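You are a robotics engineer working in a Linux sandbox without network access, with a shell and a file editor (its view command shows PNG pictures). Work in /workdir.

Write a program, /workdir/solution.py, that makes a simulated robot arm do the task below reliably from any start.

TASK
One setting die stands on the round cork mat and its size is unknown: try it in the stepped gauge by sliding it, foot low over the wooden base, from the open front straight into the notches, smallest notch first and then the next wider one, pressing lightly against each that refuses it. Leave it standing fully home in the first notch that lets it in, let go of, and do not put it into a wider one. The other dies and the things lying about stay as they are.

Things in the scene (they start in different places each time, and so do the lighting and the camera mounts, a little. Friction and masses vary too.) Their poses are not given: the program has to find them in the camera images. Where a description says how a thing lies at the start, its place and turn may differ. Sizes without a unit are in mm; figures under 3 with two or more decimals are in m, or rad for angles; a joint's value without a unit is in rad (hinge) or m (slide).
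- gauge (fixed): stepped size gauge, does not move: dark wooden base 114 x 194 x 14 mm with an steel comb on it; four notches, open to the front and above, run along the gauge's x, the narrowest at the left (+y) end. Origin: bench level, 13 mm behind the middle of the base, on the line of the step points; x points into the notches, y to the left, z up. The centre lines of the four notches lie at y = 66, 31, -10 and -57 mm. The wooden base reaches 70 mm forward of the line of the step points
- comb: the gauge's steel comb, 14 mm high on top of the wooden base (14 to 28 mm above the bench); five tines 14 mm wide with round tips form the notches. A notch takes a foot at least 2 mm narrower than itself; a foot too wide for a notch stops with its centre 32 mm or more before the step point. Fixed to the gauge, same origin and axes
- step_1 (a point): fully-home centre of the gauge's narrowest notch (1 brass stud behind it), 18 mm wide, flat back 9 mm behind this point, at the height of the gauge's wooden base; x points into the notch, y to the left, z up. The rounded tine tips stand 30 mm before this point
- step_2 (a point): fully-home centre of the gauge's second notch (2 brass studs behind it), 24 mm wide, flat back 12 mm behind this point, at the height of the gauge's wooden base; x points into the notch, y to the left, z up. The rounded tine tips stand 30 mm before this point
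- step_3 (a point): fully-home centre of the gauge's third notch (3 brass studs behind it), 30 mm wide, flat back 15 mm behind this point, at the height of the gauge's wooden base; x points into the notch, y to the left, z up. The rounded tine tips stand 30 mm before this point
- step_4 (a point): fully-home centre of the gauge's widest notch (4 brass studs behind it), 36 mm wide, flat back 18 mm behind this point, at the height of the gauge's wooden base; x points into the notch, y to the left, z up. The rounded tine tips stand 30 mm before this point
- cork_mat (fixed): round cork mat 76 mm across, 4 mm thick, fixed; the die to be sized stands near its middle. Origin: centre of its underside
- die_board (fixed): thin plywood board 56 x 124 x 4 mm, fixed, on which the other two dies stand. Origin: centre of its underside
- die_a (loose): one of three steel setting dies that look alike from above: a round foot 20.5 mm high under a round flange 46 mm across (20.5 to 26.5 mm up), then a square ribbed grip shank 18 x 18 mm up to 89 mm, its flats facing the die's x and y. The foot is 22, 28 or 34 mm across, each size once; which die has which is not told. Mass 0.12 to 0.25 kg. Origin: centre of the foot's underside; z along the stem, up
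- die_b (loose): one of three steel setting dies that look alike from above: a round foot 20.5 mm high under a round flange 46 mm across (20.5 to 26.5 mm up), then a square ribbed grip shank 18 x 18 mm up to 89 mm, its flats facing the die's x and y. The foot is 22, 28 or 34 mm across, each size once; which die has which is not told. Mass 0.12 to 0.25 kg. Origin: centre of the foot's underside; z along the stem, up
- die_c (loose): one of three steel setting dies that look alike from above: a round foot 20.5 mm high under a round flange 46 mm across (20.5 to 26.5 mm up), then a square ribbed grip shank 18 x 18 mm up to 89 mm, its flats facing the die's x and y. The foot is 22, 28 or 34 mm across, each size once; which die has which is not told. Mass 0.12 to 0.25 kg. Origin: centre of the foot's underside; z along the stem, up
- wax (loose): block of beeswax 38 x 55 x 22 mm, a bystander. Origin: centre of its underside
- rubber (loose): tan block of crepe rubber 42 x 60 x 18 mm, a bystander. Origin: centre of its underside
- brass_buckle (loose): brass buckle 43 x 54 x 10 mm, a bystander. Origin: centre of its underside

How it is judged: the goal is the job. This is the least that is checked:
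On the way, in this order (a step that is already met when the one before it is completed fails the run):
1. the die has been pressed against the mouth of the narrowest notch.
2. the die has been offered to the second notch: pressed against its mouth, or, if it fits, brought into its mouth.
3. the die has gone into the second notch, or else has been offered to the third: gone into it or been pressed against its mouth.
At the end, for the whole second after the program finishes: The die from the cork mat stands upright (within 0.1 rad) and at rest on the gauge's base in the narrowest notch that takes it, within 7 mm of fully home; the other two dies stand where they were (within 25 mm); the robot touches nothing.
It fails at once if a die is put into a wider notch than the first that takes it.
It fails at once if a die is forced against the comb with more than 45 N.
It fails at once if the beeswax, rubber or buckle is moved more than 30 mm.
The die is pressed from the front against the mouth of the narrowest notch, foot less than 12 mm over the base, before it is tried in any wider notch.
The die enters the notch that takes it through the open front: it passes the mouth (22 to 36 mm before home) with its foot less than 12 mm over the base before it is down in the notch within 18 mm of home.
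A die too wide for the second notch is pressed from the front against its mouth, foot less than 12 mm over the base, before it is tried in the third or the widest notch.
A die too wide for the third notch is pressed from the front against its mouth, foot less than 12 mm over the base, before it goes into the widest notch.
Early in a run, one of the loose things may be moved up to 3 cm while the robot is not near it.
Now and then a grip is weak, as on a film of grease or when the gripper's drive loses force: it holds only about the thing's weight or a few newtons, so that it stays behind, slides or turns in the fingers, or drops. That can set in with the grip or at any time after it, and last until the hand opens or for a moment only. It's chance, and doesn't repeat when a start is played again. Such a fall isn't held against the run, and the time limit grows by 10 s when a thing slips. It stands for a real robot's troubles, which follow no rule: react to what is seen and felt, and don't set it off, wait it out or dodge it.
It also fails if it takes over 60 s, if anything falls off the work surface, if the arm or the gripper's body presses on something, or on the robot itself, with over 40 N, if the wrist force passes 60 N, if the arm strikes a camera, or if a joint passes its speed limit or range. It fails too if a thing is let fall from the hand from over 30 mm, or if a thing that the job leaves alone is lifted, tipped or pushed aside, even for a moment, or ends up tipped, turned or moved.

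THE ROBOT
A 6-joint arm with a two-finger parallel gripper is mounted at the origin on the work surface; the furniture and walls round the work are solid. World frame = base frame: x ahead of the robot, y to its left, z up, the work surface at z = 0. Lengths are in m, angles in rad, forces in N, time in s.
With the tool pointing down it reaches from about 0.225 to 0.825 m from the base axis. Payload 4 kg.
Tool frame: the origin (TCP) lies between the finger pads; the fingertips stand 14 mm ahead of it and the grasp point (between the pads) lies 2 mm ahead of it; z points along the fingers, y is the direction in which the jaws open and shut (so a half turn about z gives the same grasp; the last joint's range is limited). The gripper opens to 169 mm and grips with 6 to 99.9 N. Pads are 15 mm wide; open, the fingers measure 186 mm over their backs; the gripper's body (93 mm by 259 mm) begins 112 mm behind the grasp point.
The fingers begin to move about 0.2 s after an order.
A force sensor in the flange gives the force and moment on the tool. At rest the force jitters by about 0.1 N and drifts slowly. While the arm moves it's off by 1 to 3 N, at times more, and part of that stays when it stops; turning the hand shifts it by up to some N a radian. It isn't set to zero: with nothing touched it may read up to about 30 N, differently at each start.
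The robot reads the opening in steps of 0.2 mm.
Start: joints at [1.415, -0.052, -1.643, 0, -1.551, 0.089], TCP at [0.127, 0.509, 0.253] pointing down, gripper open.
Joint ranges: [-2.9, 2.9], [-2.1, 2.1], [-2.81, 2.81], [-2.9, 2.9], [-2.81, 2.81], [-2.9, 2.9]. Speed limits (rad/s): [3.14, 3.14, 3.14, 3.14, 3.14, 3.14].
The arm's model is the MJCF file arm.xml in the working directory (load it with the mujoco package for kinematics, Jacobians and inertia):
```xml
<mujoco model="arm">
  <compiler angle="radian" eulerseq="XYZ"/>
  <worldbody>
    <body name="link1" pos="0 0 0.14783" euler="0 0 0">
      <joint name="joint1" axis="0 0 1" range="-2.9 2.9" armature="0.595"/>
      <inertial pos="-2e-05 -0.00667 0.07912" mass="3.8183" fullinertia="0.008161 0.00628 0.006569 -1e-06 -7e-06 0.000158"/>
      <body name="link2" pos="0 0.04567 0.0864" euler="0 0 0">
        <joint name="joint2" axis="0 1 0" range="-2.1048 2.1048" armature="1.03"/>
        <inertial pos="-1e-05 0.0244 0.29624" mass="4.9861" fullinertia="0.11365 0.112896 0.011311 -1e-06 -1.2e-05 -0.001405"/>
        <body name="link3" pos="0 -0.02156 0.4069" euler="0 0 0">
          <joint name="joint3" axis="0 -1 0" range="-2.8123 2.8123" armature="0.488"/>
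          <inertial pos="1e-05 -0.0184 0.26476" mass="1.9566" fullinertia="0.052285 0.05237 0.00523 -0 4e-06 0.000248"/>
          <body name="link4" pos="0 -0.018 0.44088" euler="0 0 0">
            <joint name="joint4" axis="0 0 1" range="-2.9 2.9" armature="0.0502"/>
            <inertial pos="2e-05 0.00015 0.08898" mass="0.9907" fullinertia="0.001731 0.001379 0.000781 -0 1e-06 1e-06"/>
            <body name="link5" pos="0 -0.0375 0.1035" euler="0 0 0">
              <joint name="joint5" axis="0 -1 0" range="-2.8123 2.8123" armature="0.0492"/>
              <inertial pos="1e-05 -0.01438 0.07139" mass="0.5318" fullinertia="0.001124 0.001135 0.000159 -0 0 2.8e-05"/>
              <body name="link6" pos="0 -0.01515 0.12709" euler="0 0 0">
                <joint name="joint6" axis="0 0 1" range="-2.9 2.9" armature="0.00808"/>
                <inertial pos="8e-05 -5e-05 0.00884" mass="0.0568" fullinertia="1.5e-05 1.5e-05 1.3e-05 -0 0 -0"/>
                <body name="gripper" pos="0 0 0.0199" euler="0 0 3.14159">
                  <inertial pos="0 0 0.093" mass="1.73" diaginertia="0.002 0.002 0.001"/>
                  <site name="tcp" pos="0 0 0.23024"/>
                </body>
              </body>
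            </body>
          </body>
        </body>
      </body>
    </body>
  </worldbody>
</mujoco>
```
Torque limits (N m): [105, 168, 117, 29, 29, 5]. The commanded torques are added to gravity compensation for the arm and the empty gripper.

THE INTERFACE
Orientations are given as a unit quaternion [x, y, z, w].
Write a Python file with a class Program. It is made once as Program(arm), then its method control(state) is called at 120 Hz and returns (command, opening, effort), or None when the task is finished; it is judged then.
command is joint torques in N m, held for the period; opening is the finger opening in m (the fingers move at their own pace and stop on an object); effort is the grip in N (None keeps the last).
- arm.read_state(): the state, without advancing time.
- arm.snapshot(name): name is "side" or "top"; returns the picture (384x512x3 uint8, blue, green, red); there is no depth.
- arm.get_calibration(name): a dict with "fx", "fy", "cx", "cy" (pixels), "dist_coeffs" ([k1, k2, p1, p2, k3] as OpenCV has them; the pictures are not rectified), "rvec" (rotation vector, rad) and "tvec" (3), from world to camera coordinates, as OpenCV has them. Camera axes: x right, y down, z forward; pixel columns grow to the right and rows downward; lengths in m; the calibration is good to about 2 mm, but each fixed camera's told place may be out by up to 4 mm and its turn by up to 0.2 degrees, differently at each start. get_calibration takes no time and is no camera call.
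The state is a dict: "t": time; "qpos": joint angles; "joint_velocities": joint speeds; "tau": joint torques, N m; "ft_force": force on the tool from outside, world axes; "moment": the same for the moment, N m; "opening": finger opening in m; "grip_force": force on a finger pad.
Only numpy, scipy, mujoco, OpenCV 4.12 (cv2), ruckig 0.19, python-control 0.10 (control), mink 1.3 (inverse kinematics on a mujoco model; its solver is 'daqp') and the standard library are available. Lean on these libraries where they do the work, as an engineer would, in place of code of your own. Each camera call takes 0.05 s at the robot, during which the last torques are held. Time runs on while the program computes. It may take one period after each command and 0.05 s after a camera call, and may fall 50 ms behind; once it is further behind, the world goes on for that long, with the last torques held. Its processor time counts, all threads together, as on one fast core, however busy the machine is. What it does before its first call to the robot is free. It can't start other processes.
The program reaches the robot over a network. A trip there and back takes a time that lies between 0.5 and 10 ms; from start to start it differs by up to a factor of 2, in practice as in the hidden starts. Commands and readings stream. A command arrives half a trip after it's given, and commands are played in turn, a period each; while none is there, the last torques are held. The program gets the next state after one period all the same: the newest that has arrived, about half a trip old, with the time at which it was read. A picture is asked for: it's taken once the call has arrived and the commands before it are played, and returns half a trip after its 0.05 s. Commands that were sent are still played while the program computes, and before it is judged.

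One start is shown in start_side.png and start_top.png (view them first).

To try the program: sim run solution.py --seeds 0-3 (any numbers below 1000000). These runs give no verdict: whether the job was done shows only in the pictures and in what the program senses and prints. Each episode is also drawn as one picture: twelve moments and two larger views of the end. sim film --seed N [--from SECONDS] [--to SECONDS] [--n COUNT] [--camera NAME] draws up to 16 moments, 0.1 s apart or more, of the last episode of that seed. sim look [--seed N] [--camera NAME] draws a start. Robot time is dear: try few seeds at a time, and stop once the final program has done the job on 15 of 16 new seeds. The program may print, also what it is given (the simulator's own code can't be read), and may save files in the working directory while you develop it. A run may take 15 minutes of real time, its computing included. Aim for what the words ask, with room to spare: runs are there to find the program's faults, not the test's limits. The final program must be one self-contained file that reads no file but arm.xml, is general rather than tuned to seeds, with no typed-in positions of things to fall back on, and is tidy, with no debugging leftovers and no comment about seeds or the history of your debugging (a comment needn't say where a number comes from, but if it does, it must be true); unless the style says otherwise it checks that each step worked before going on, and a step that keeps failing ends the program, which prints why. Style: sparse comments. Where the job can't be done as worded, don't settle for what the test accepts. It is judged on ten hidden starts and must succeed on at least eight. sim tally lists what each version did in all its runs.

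View /workdir/start_side.png

View /workdir/start_top.png

```bash
cd /workdir; ls -la; cat arm.xml; sim --help; sim run --help; sim look --help; sim film --help; nproc; python -V
```

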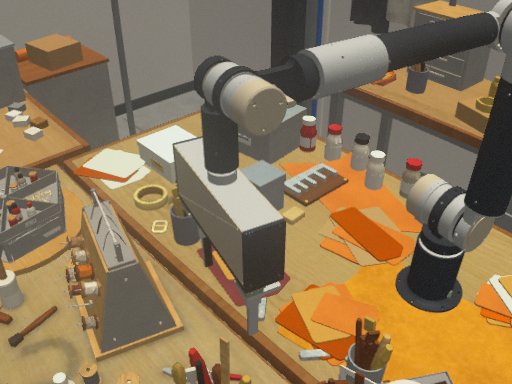

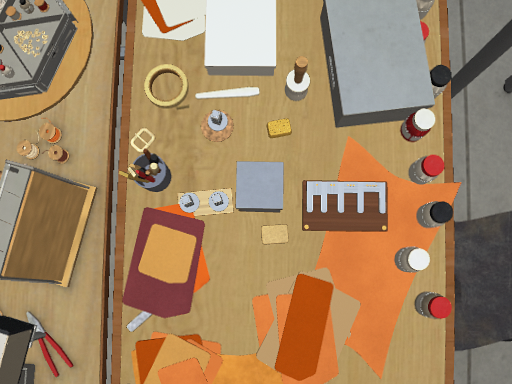

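```text
total 600
drwxr-xr-x  3 agent agent   4096 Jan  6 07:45 .
drwxr-xr-x 23 root  root    4096 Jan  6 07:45 ..
-rw-r--r--  1 agent agent   2086 Jan  1  1970 arm.xml
drwxr-xr-x  2 agent agent   4096 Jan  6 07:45 pics
-rw-r--r--  1 agent agent 323471 Jan  1  1970 start_side.png
-rw-r--r--  1 agent agent 271413 Jan  1  1970 start_top.png
<mujoco model="arm">
  <compiler angle="radian" eulerseq="XYZ"/>
  <worldbody>
    <body name="link1" pos="0 0 0.14783" euler="0 0 0">
      <joint name="joint1" axis="0 0 1" range="-2.9 2.9" armature="0.595"/>
      <inertial pos="-2e-05 -0.00667 0.07912" mass="3.8183" fullinertia="0.008161 0.00628 0.006569 -1e-06 -7e-06 0.000158"/>
      <body name="link2" pos="0 0.04567 0.0864" euler="0 0 0">
        <joint name="joint2" axis="0 1 0" range="-2.1048 2.1048" armature="1.03"/>
        <inertial pos="-1e-05 0.0244 0.29624" mass="4.9861" fullinertia="0.11365 0.112896 0.011311 -1e-06 -1.2e-05 -0.001405"/>
        <body name="link3" pos="0 -0.02156 0.4069" euler="0 0 0">
          <joint name="joint3" axis="0 -1 0" range="-2.8123 2.8123" armature="0.488"/>
          <inertial pos="1e-05 -0.0184 0.26476" mass="1.9566" fullinertia="0.052285 0.05237 0.00523 -0 4e-06 0.000248"/>
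          <body name="link4" pos="0 -0.018 0.44088" euler="0 0 0">
            <joint name="joint4" axis="0 0 1" range="-2.9 2.9" armature="0.0502"/>
            <inertial pos="2e-05 0.00015 0.08898" mass="0.9907" fullinertia="0.001731 0.001379 0.000781 -0 1e-06 1e-06"/>
            <body name="link5" pos="0 -0.0375 0.1035" euler="0 0 0">
              <joint name="joint5" axis="0 -1 0" range="-2.8123 2.8123" armature="0.0492"/>
              <inertial pos="1e-05 -0.01438 0.07139" mass="0.5318" fullinertia="0.001124 0.001135 0.000159 -0 0 2.8e-05"/>
              <body name="link6" pos="0 -0.01515 0.12709" euler="0 0 0">
                <joint name="joint6" axis="0 0 1" range="-2.9 2.9" armature="0.00808"/>
                <inertial pos="8e-05 -5e-05 0.00884" mass="0.0568" fullinertia="1.5e-05 1.5e-05 1.3e-05 -0 0 -0"/>
                <body name="gripper" pos="0 0 0.0199" euler="0 0 3.14159">
                  <inertial pos="0 0 0.093" mass="1.73" diaginertia="0.002 0.002 0.001"/>
                  <site name="tcp" pos="0 0 0.23024"/>
                </body>
              </body>
            </body>
          </body>
        </body>
      </body>
    </body>
  </worldbody>
</mujoco>usage: sim [-h] {run,look,film,tally} ...

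positional arguments:
  {run,look,film,tally}

options:
  -h, --help            show this help message and exit
usage: sim run [-h] [--seeds SEEDS] [--film] program

positional arguments:
  program

options:
  -h, --help     show this help message and exit
  --seeds SEEDS
  --film
usage: sim look [-h] [--seed SEED] [--camera CAMERA]

options:
  -h, --help       show this help message and exit
  --seed SEED
  --camera CAMERA
usage: sim film [-h] [--seed SEED] [--from START] [--to STOP] [--n N]
                [--camera CAMERA]

options:
  -h, --help       show this help message and exit
  --seed SEED
  --from START
  --to STOP
  --n N
  --camera CAMERA
4
Python 3.13.15
```

```bash
cd /workdir; for s in 0 1 2 3; do sim look --seed $s; done; sim look --seed 0 --camera top; ls -la pics; sim tally
```

```text
picture: /workdir/pics/look_1.png
picture: /workdir/pics/look_2.png
picture: /workdir/pics/look_3.png
picture: /workdir/pics/look_4.png
picture: /workdir/pics/look_5.png
total 1560
drwxr-xr-x 2 agent agent   4096 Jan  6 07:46 .
drwxr-xr-x 3 agent agent   4096 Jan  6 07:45 ..
-rw-r--r-- 1 agent agent 323368 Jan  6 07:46 look_1.png
-rw-r--r-- 1 agent agent 327821 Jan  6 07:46 look_2.png
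-rw-r--r-- 1 agent agent 324733 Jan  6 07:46 look_3.png
-rw-r--r-- 1 agent agent 329273 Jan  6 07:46 look_4.png
-rw-r--r-- 1 agent agent 273427 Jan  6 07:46 look_5.png
no runs yet
```

```bash
cd /workdir; mkdir -p dev; cat > dev/grab.py <<'E'
import numpy as np, cv2, json, time
class Program:
    def __init__(s, arm):
        s.arm=arm; s.n=0
    def control(s, st):
        s.n+=1
        if s.n==1:
            tag=str(int(time.time()*1000)%100000000)
            d={}
            for c in ('top','side'):
                cv2.imwrite(f'/workdir/dev/g_{tag}_{c}.png', s.arm.snapshot(c))
                d[c]={k:np.asarray(v).tolist() for k,v in s.arm.get_calibration(c).items()}
            json.dump(d,open(f'/workdir/dev/g_{tag}.json','w'))
            print(tag,d,st)
            return np.zeros(6),0.169,None
        return None
E
sim run dev/grab.py --seeds 0-5; ls dev pics
```

```text
seed 0: ran (1.42 s)
  peaks (forces smoothed over 0.04 s; joint_speed as a share of its limit): {'wrist_N': 0.91, 'joint_speed': 0.01}
  printed:
    21586847 {'top': {'fx': 600.2261166258849, 'fy': 600.2261166258849, 'cx': 256.60528312127036, 'cy': 193.48754338954748, 'dist_coeffs': [-0.14833821461864363, 0.0, 0.0, 0.0, 0.0], 'rvec': [2.1721117724697625, -2.163031275994376, 0.11726035759216244], 'tvec': [0.10488184646076376, 0.5126857546238541, 1.3033151361574238]}, 'side': {'fx': 504.81458143922777, 'fy': 504.81458143922777, 'cx': 261.60717216365464, 'cy': 199.0003151615585, 'dist_coeffs': [-0.15208027676630548, 0.0, 0.0, 0.0, 0.0], 'rvec': [0.9609463689004343, -2.3119879302308863, 1.1888255567518913], 'tvec': [0.39996591721703173, 0.2019537148162523, 1.2239050850512452]}} {'t': 0.0, 'qpos': array([ 1.41435063, -0.0499841 , -1.64536162,  0.00353006, -1.54950862,
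            0.08865342]), 'joint_velocities': array([ 0.00165025, -0.00095384, -0.00333337, -0.00138231, -0.00274572,
           -0.00010624]), 'tau': array([ 7.45901752e-03, -2.05331740e+01,  2.21517196e+01, -1.33756645e+00,
           -1.60436749e-02,  3.67542820e-03]), 'ft_force': array([  4.73713574,   8.55256225, -14.29031522]), 'moment': array([ 0.22384575, -0.28365265, -0.09464046]), 'grip_force': 0.0, 'opening': 0.169084}
seed 1: ran (1.42 s)
  peaks (forces smoothed over 0.04 s; joint_speed as a share of its limit): {'wrist_N': 0.91, 'joint_speed': 0.01}
  printed:
    21586849 {'top': {'fx': 600.2261166258849, 'fy': 600.2261166258849, 'cx': 256.60528312127036, 'cy': 193.48754338954748, 'dist_coeffs': [-0.14833821461864363, 0.0, 0.0, 0.0, 0.0], 'rvec': [2.1622019067765716, -2.2038457253350763, 0.09689949578801711], 'tvec': [0.09629014016622213, 0.48004326283493076, 1.3131114787100195]}, 'side': {'fx': 504.81458143922777, 'fy': 504.81458143922777, 'cx': 261.60717216365464, 'cy': 199.0003151615585, 'dist_coeffs': [-0.15208027676630548, 0.0, 0.0, 0.0, 0.0], 'rvec': [0.9586242194879703, -2.341633443347594, 1.1784041078714649], 'tvec': [0.39675679271299213, 0.19935412108208259, 1.2407165710949626]}} {'t': 0.0, 'qpos': array([ 1.41435276, -0.04998215, -1.64536459,  0.00352794, -1.54950802,
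            0.08865906]), 'joint_velocities': array([-0.00061909,  0.00064589, -0.00284936, -0.00015309,  0.00356915,
            0.00275715]), 'tau': array([ 9.45479804e-03, -2.05452425e+01,  2.21562747e+01, -1.33619969e+00,
           -5.87362157e-03,  8.56454464e-03]), 'ft_force': array([ 1.1210556 , -8.54712722, -3.695574  ]), 'moment': array([-0.08863857,  0.03137992, -0.08544748]), 'grip_force': 0.0, 'opening': 0.169084}
seed 2: ran (1.42 s)
  peaks (forces smoothed over 0.04 s; joint_speed as a share of its limit): {'wrist_N': 0.91, 'joint_speed': 0.01}
  printed:
    21586847 {'top': {'fx': 600.2261166258849, 'fy': 600.2261166258849, 'cx': 256.60528312127036, 'cy': 193.48754338954748, 'dist_coeffs': [-0.14833821461864363, 0.0, 0.0, 0.0, 0.0], 'rvec': [2.135237800296399, -2.198700251058016, 0.1064858772095593], 'tvec': [0.108716771340747, 0.49294852945296763, 1.3300666051550056]}, 'side': {'fx': 504.81458143922777, 'fy': 504.81458143922777, 'cx': 261.60717216365464, 'cy': 199.0003151615585, 'dist_coeffs': [-0.15208027676630548, 0.0, 0.0, 0.0, 0.0], 'rvec': [0.9730805509624778, -2.3097286907159114, 1.1664161655856071], 'tvec': [0.43219217707878615, 0.21222501134600863, 1.2169259744648886]}} {'t': 0.0, 'qpos': array([ 1.41435563, -0.04998208, -1.64536322,  0.00352986, -1.54951034,
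            0.08866077]), 'joint_velocities': array([-0.00102832, -0.00140301,  0.00203982,  0.00116752,  0.00197903,
           -0.00251926]), 'tau': array([ 7.49207971e-03, -2.05533551e+01,  2.21513600e+01, -1.33774993e+00,
           -1.52085771e-02, -6.63540742e-03]), 'ft_force': array([ -0.35912037,  -2.93327956, -12.36834175]), 'moment': array([ 0.08734729,  0.1770547 , -0.04328072]), 'grip_force': 0.0, 'opening': 0.169084}
seed 3: ran (1.41 s)
  peaks (forces smoothed over 0.04 s; joint_speed as a share of its limit): {'wrist_N': 0.94, 'joint_speed': 0.01}
  printed:
    21586847 {'top': {'fx': 600.2261166258849, 'fy': 600.2261166258849, 'cx': 256.60528312127036, 'cy': 193.48754338954748, 'dist_coeffs': [-0.14833821461864363, 0.0, 0.0, 0.0, 0.0], 'rvec': [2.1598157429776803, -2.1875735994759986, 0.0923563379036958], 'tvec': [0.10179233167176324, 0.4925043584979631, 1.3301899784916866]}, 'side': {'fx': 504.81458143922777, 'fy': 504.81458143922777, 'cx': 261.60717216365464, 'cy': 199.0003151615585, 'dist_coeffs': [-0.15208027676630548, 0.0, 0.0, 0.0, 0.0], 'rvec': [1.0515689802415384, -2.2946490507736503, 1.1825284372741165], 'tvec': [0.4070079127111825, 0.22149764737394945, 1.225205703814548]}} {'t': 0.0, 'qpos': array([ 1.41435357, -0.04998246, -1.64536535,  0.00352962, -1.54950515,
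            0.08865793]), 'joint_velocities': array([-0.00156876,  0.00170705,  0.0003121 ,  0.00182076, -0.00065771,
           -0.00174861]), 'tau': array([-2.10820941e-04, -2.05669850e+01,  2.21492866e+01, -1.32742467e+00,
           -1.08656132e-02, -1.32573352e-03]), 'ft_force': array([4.15655928, 0.25176916, 0.91257551]), 'moment': array([ 0.00312761, -0.05548058, -0.02455185]), 'grip_force': 0.0, 'opening': 0.169084}
seed 4: ran (1.42 s)
  peaks (forces smoothed over 0.04 s; joint_speed as a share of its limit): {'wrist_N': 0.91, 'joint_speed': 0.01}
  printed:
    21589645 {'top': {'fx': 600.2261166258849, 'fy': 600.2261166258849, 'cx': 256.60528312127036, 'cy': 193.48754338954748, 'dist_coeffs': [-0.14833821461864363, 0.0, 0.0, 0.0, 0.0], 'rvec': [2.1342967252460956, -2.2009746824311107, 0.1255834421008692], 'tvec': [0.10271665056237772, 0.5165839147797104, 1.2963684820028025]}, 'side': {'fx': 504.81458143922777, 'fy': 504.81458143922777, 'cx': 261.60717216365464, 'cy': 199.0003151615585, 'dist_coeffs': [-0.15208027676630548, 0.0, 0.0, 0.0, 0.0], 'rvec': [1.0167651378980005, -2.301577157395151, 1.2056581956635297], 'tvec': [0.4012493216679497, 0.23953389933912947, 1.237142845644718]}} {'t': 0.0, 'qpos': array([ 1.41435327, -0.04998206, -1.64536382,  0.00353133, -1.54950758,
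            0.08865779]), 'joint_velocities': array([-0.00034942,  0.00084449, -0.00098046, -0.00148134, -0.00152406,
            0.00067438]), 'tau': array([ 5.88704836e-03, -2.05604959e+01,  2.21492453e+01, -1.33410022e+00,
           -2.34392518e-02, -5.04220182e-03]), 'ft_force': array([-10.64921919,  -1.13491309,  -3.08084155]), 'moment': array([ 6.27628202e-06,  3.34391499e-01, -1.09243657e-01]), 'grip_force': 0.0, 'opening': 0.169084}
seed 5: ran (1.42 s)
  peaks (forces smoothed over 0.04 s; joint_speed as a share of its limit): {'wrist_N': 0.91, 'joint_speed': 0.01}
  printed:
    21589809 {'top': {'fx': 600.2261166258849, 'fy': 600.2261166258849, 'cx': 256.60528312127036, 'cy': 193.48754338954748, 'dist_coeffs': [-0.14833821461864363, 0.0, 0.0, 0.0, 0.0], 'rvec': [2.142879890240042, -2.183522847453117, 0.12796849289013298], 'tvec': [0.10119643200266783, 0.5016818453630008, 1.3267175266232458]}, 'side': {'fx': 504.81458143922777, 'fy': 504.81458143922777, 'cx': 261.60717216365464, 'cy': 199.0003151615585, 'dist_coeffs': [-0.15208027676630548, 0.0, 0.0, 0.0, 0.0], 'rvec': [0.9689622272002504, -2.3294209679542366, 1.1591345148755778], 'tvec': [0.4235747116566524, 0.19058134401514817, 1.2110611076580915]}} {'t': 0.0, 'qpos': array([ 1.41435373, -0.04998432, -1.64536438,  0.00352637, -1.54950717,
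            0.08865511]), 'joint_velocities': array([ 0.00090096,  0.00353078, -0.00164693, -0.0029455 ,  0.00100199,
           -0.00015784]), 'tau': array([ 6.79739265e-03, -2.05773637e+01,  2.21400271e+01, -1.32985832e+00,
           -2.59093847e-02,  4.27881510e-03]), 'ft_force': array([ 1.72739019, -9.97594131, -2.03366261]), 'moment': array([-0.59100302, -0.18706215,  0.40580718]), 'grip_force': 0.0, 'opening': 0.169084}
seed 0 drawn, picture: /workdir/pics/film_6_0.png
seed 1 drawn, picture: /workdir/pics/film_6_1.png
seed 2 drawn, picture: /workdir/pics/film_6_2.png
seed 3 drawn, picture: /workdir/pics/film_6_3.png
seed 4 drawn, picture: /workdir/pics/film_6_4.png
seed 5 drawn, picture: /workdir/pics/film_6_5.png
6 run
dev:
g_21586847.json
g_21586847_side.png
g_21586847_top.png
g_21586849.json
g_21586849_side.png
g_21586849_top.png
g_21589645.json
g_21589645_side.png
g_21589645_top.png
g_21589809.json
g_21589809_side.png
g_21589809_top.png
grab.py

pics:
film_6_0.png
film_6_1.png
film_6_2.png
film_6_3.png
film_6_4.png
film_6_5.png
look_1.png
look_2.png
look_3.png
look_4.png
look_5.png
```

```bash
cd /workdir; for s in 1 2 3 4 5 6 7 8 9; do sim look --seed $s --camera top; done; python -c "
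import cv2,numpy as np
ims=[cv2.imread(f'pics/look_{i}.png') for i in range(7,16)]
cv2.imwrite('dev/m.png',np.vstack([np.hstack(ims[i*3:i*3+3]) for i in range(3)]))
im=cv2.imread('start_top.png'); cv2.imwrite('dev/z.png',cv2.resize(im[80:260,150:410],None,fx=5,fy=5,interpolation=cv2.INTER_CUBIC))
"
```

View /workdir/dev/m.png

View /workdir/dev/z.png

View /workdir/pics/film_6_0.png

```text
picture: /workdir/pics/look_6.png
picture: /workdir/pics/look_7.png
picture: /workdir/pics/look_8.png
picture: /workdir/pics/look_9.png
picture: /workdir/pics/look_10.png
picture: /workdir/pics/look_11.png
picture: /workdir/pics/look_12.png
picture: /workdir/pics/look_13.png
picture: /workdir/pics/look_14.png
[ WARN:0@0.053] global loadsave.cpp:275 findDecoder imread_('pics/look_15.png'): can't open/read file: check file path/integrity
Traceback (most recent call last):
  File "<string>", line 4, in <module>
    cv2.imwrite('dev/m.png',np.vstack([np.hstack(ims[i*3:i*3+3]) for i in range(3)]))
                                       ~~~~~~~~~^^^^^^^^^^^^^^^^
ValueError: all the input arrays must have same number of dimensions, but the array at index 0 has 3 dimension(s) and the array at index 2 has 1 dimension(s)
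```

```text
The path /workdir/dev/m.png does not exist. Please provide a valid path.
```

```text
The path /workdir/dev/z.png does not exist. Please provide a valid path.
```

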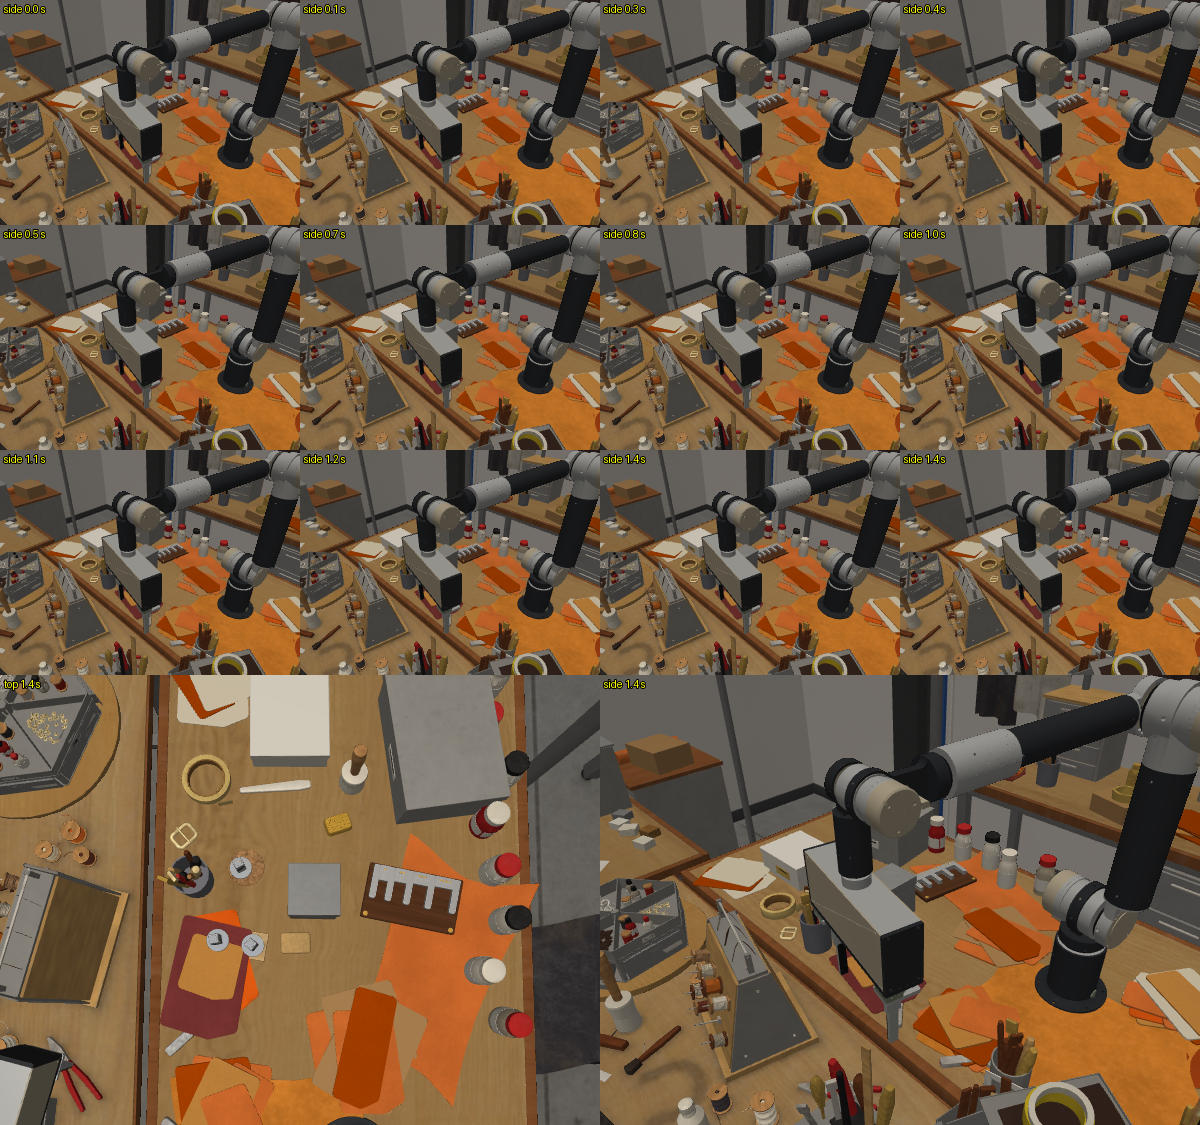

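```bash
cd /workdir; python -c "
import cv2,numpy as np
ims=[cv2.imread(f'pics/look_{i}.png') for i in range(6,15)]
cv2.imwrite('dev/m.png',np.vstack([np.hstack(ims[i*3:i*3+3]) for i in range(3)]))
im=cv2.imread('start_top.png'); cv2.imwrite('dev/z.png',cv2.resize(im[80:260,150:410],None,fx=5,fy=5,interpolation=cv2.INTER_CUBIC))
"
```

View /workdir/dev/m.png

View /workdir/dev/z.png

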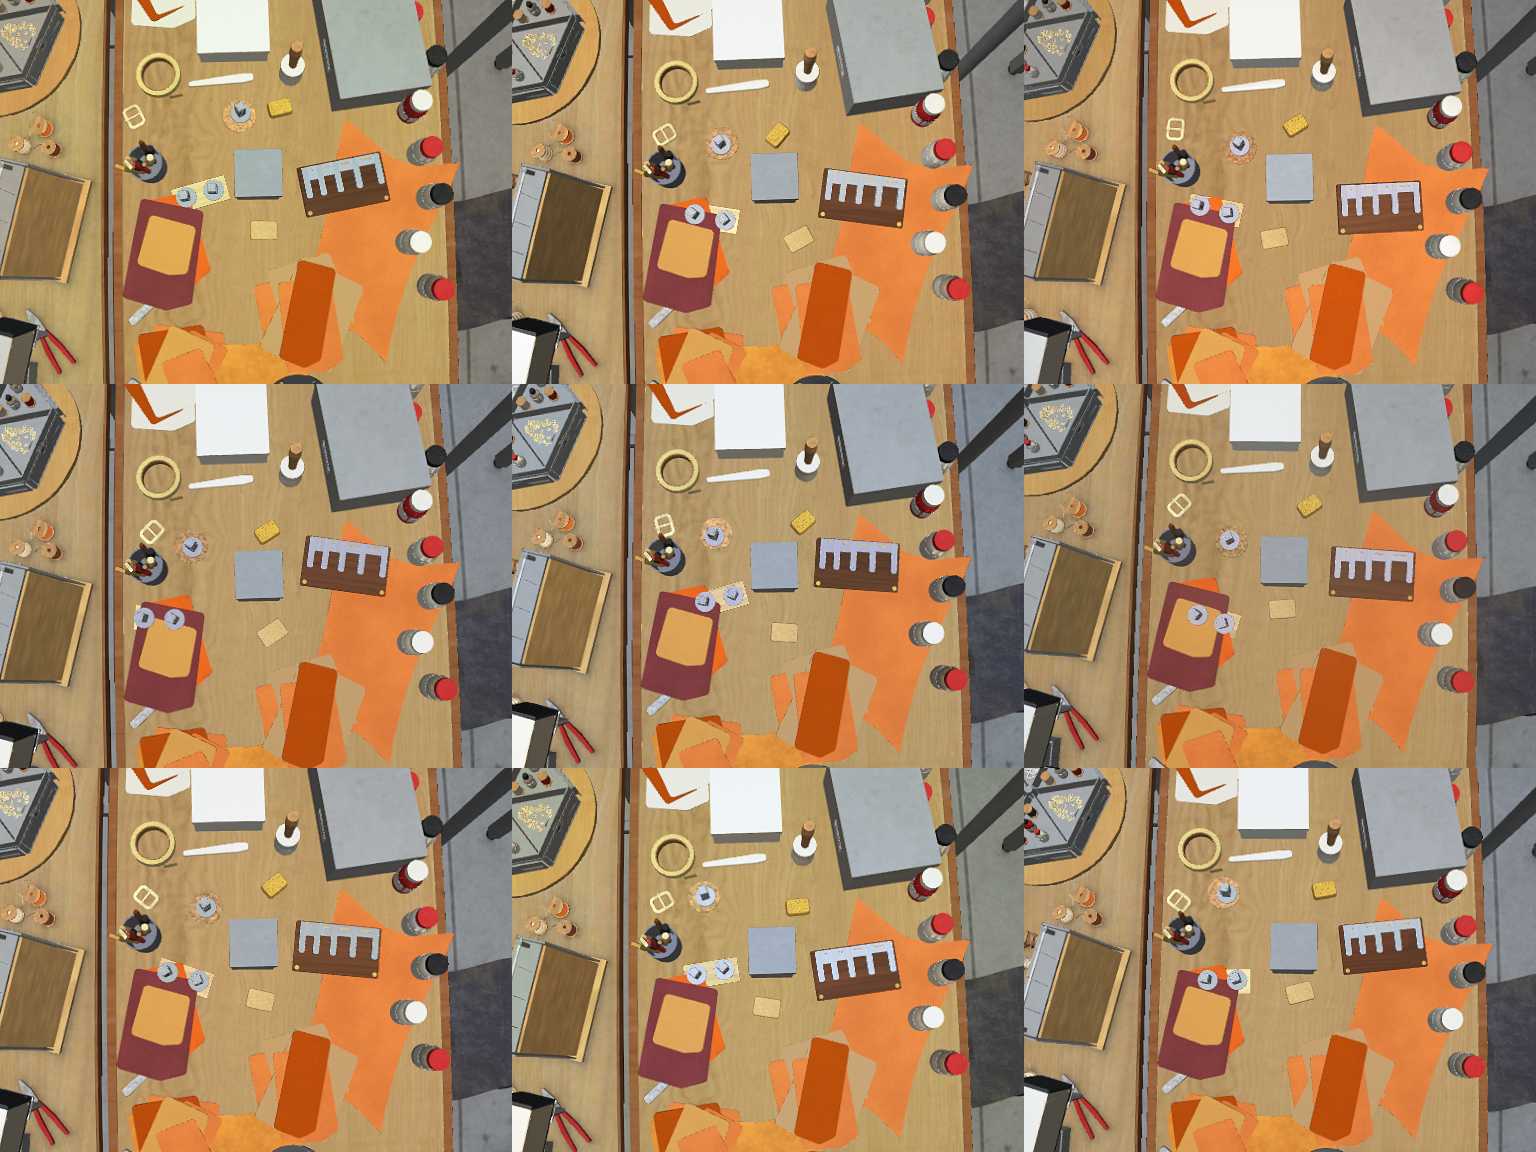

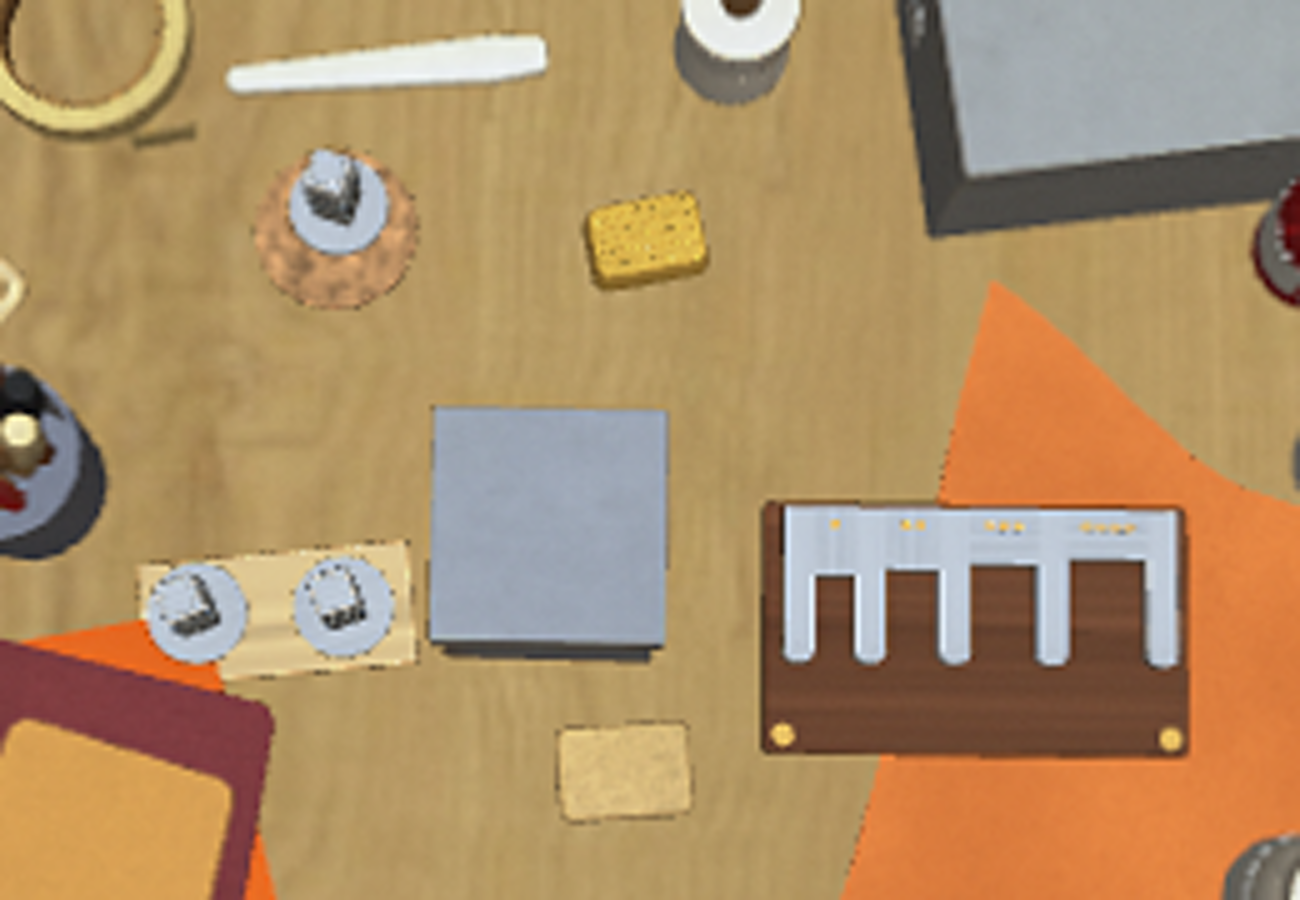

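```bash
cd /workdir; cat > dev/u.py <<'E'
import numpy as np, cv2, json
class Cam:
    def __init__(s,c):
        s.K=np.array([[c['fx'],0,c['cx']],[0,c['fy'],c['cy']],[0,0,1]]);s.d=np.array(c['dist_coeffs']);s.r=np.array(c['rvec']);s.t=np.array(c['tvec'])
        s.R=cv2.Rodrigues(s.r)[0];s.p=-s.R.T@s.t
    def ray(s,uv):
        n=cv2.undistortPoints(np.array([[uv]],float),s.K,s.d)[0,0]; d=s.R.T@np.r_[n,1]; return d/np.linalg.norm(d)
    def at(s,uv,z):
        d=s.ray(uv); return s.p+d*(z-s.p[2])/d[2]
    def proj(s,P): return cv2.projectPoints(np.array(P,float).reshape(-1,3),s.r,s.t,s.K,s.d)[0][:,0]
def tri(a,ua,b,ub):
    da,db=a.ray(ua),b.ray(ub); t=np.linalg.lstsq(np.c_[da,-db],b.p-a.p,rcond=None)[0]
    return (a.p+da*t[0]+b.p+db*t[1])/2, np.linalg.norm(a.p+da*t[0]-b.p-db*t[1])
E
python -c "
import sys; sys.path.insert(0,'dev')
from u import *
t='21589645'
d=json.load(open(f'dev/g_{t}.json')); a=Cam(d['top']); b=Cam(d['side']); print(a.p,b.p)
A=cv2.imread(f'dev/g_{t}_top.png');B=cv2.imread(f'dev/g_{t}_side.png')
cv2.imwrite('dev/z.png',cv2.resize(A[0:300,100:480],None,fx=4,fy=4,interpolation=cv2.INTER_CUBIC))
cv2.imwrite('dev/z2.png',cv2.resize(B[80:320,120:440],None,fx=4,fy=4,interpolation=cv2.INTER_CUBIC))
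"
```

View /workdir/dev/z.png

View /workdir/dev/z2.png

```text
[0.37474421 0.09710463 1.34466292] [-0.35170755  0.90222155  0.90066531]
```

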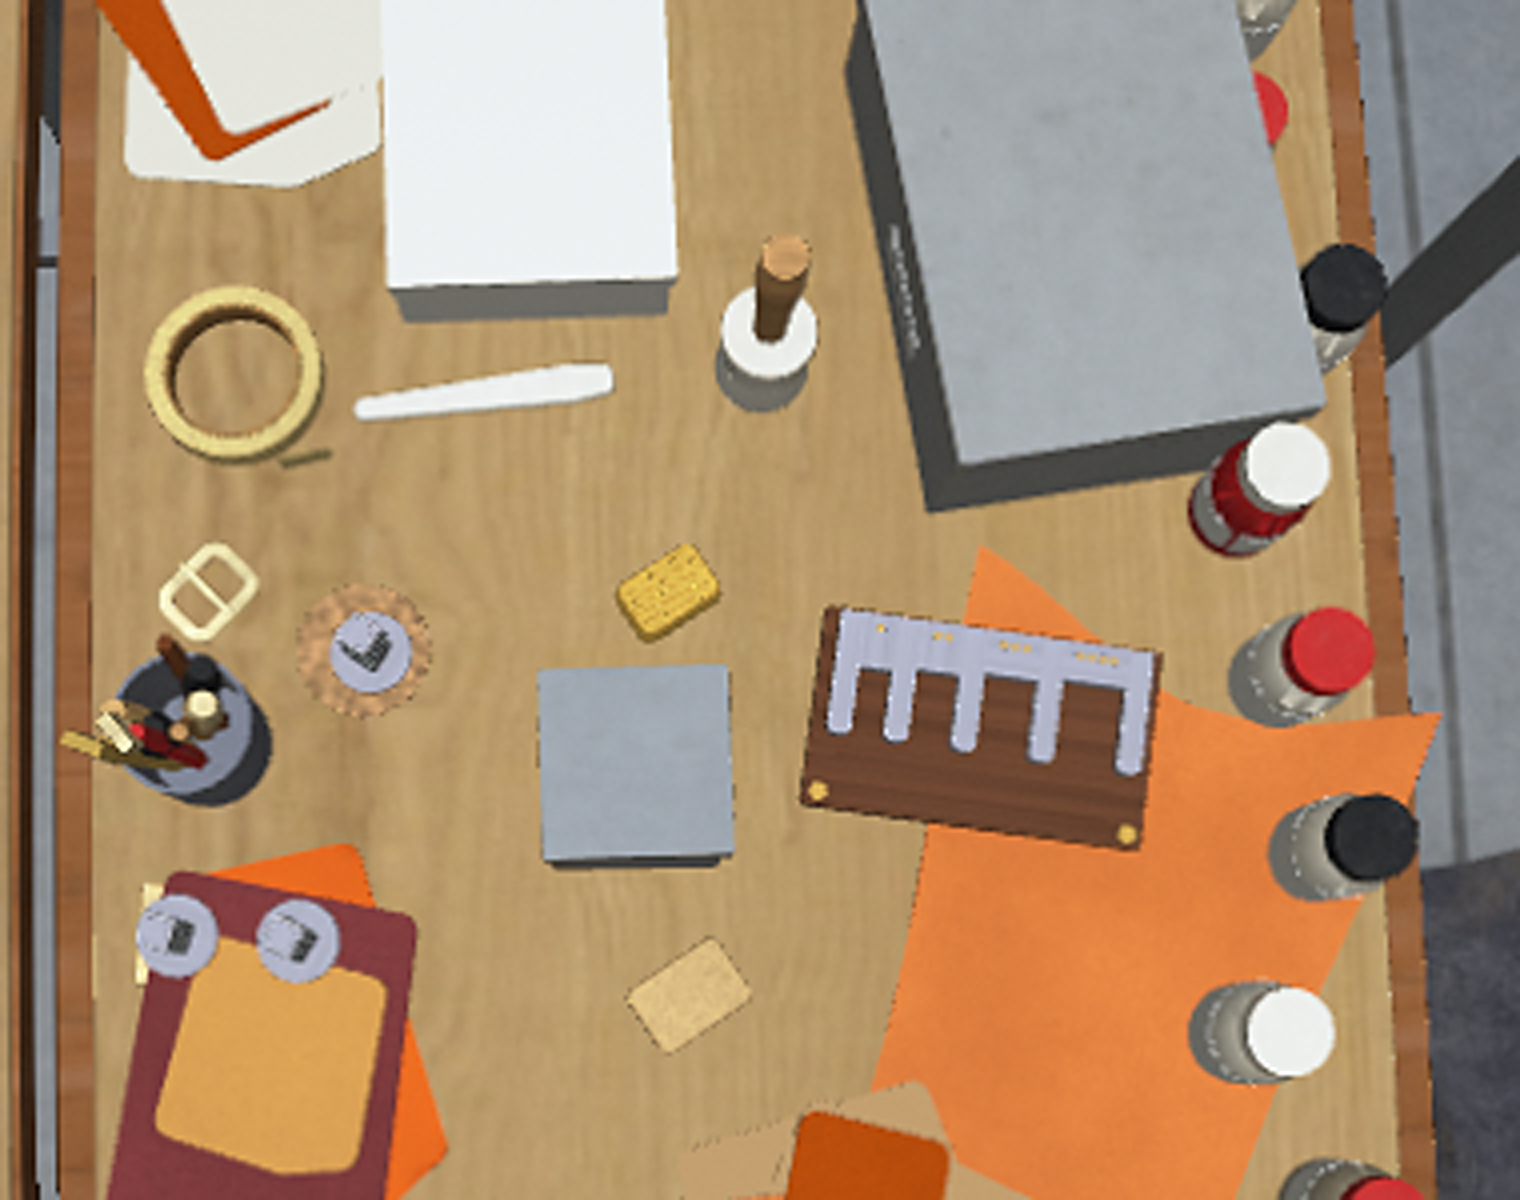

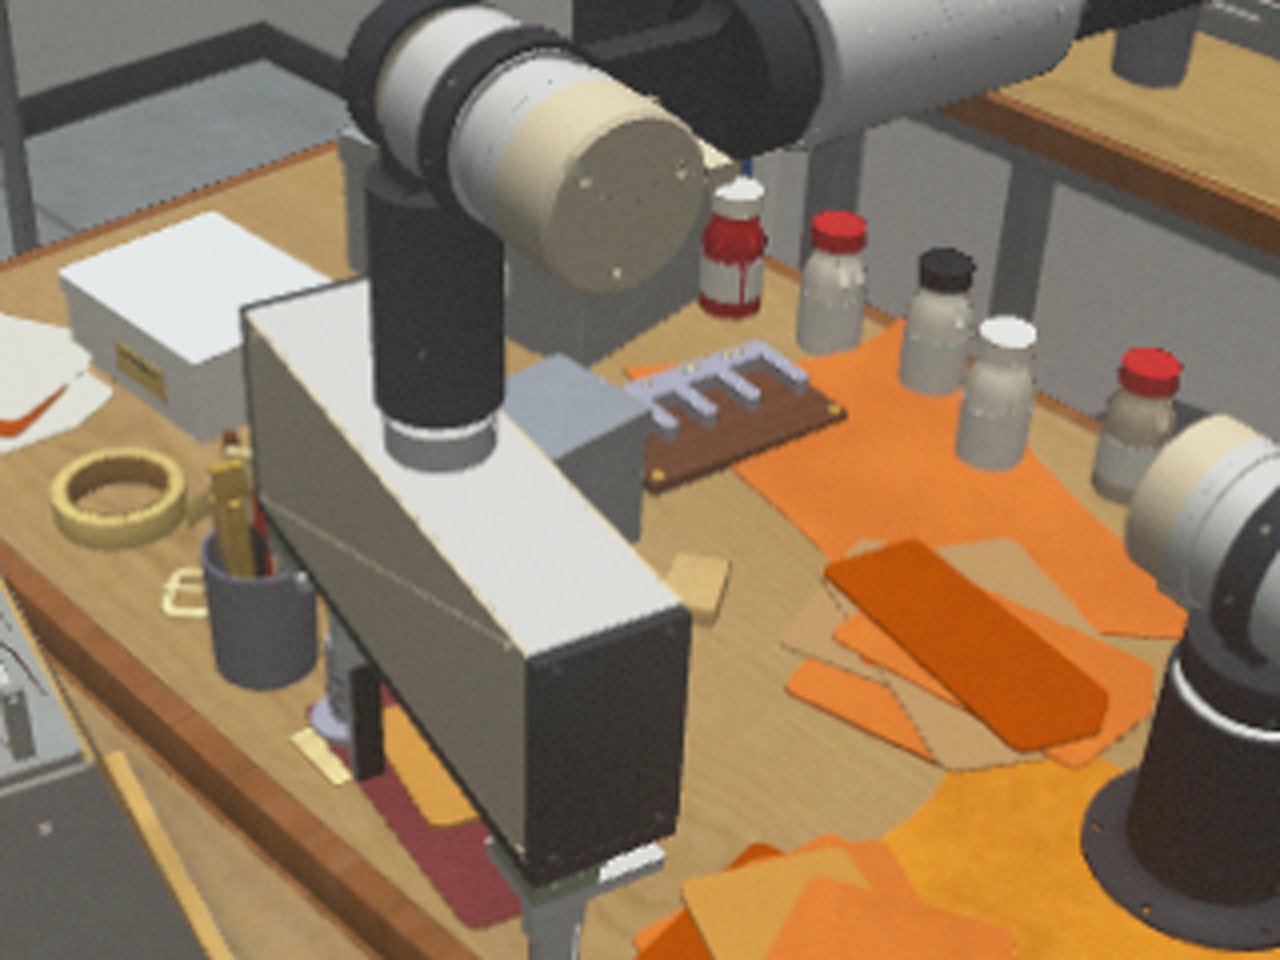

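```bash
cd /workdir; python -c "
import sys; sys.path.insert(0,'dev')
from u import *
np.set_printoptions(precision=3,suppress=True)
t='21589645'
d=json.load(open(f'dev/g_{t}.json')); a=Cam(d['top']); b=Cam(d['side'])
T=lambda x,y:(100+(x+.5)/4-.5,(y+.5)/4-.5); S=lambda x,y:(120+(x+.5)/4-.5,80+(y+.5)/4-.5)
for n,p,q in [('block fr',(733,853),(650,410)),('block br',(728,665),(560,355)),('gauge fr',(1140,850),(845,410)),('gauge screw',(818,791),(657,476)),('bottle',(1330,650),(838,222)),('tool',(68,742),(228,468)),('tool2',(168,642),(232,437)),('tool3',(203,705),(240,450)),('wbox',(388,286),(198,360))]:
  print(n,*tri(a,T(*p),b,S(*q)))
for n,p,z in [('blk',(540,670),.115),('blk',(545,860),.115),('mat',(365,651),0),('cup',(210,745),0),('maul',(762,368),0),('bigbox',(930,511),0),('wax',(668,590),.022),('die',(297,940),.03)]: print(n,a.at(T(*p),z))
for z in (.1,.15,.2): print(z,a.at(T(785,255),z),a.at(T(960,463),z))
"
```

```text
block fr [0.468 0.035 0.119] 0.001464615471866544
block br [0.565 0.034 0.119] 0.000488556621059902
gauge fr [ 0.471 -0.197  0.017] 0.0036969611004479537
gauge screw [ 0.509 -0.019  0.015] 0.0007347276203564338
bottle [ 0.565 -0.281  0.12 ] 0.002585546583540064
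tool [0.524 0.357 0.19 ] 0.008626596792436608
tool2 [0.578 0.315 0.165] 0.002315229101505032
tool3 [0.555 0.308 0.161] 0.024646944700703912
wbox [0.784 0.208 0.084] 0.0028559927811266108
blk [0.566 0.131 0.115]
blk [0.468 0.131 0.115]
mat [0.598 0.234 0.   ]
cup [0.547 0.323 0.   ]
maul [0.757 0.002 0.   ]
bigbox [ 0.67  -0.091  0.   ]
wax [0.624 0.061 0.022]
die [0.434 0.271 0.03 ]
0.1 [ 0.791 -0.006  0.1  ] [ 0.673 -0.095  0.1  ]
0.15 [ 0.774 -0.002  0.15 ] [ 0.661 -0.087  0.15 ]
0.2 [0.758 0.002 0.2  ] [ 0.649 -0.079  0.2  ]
```

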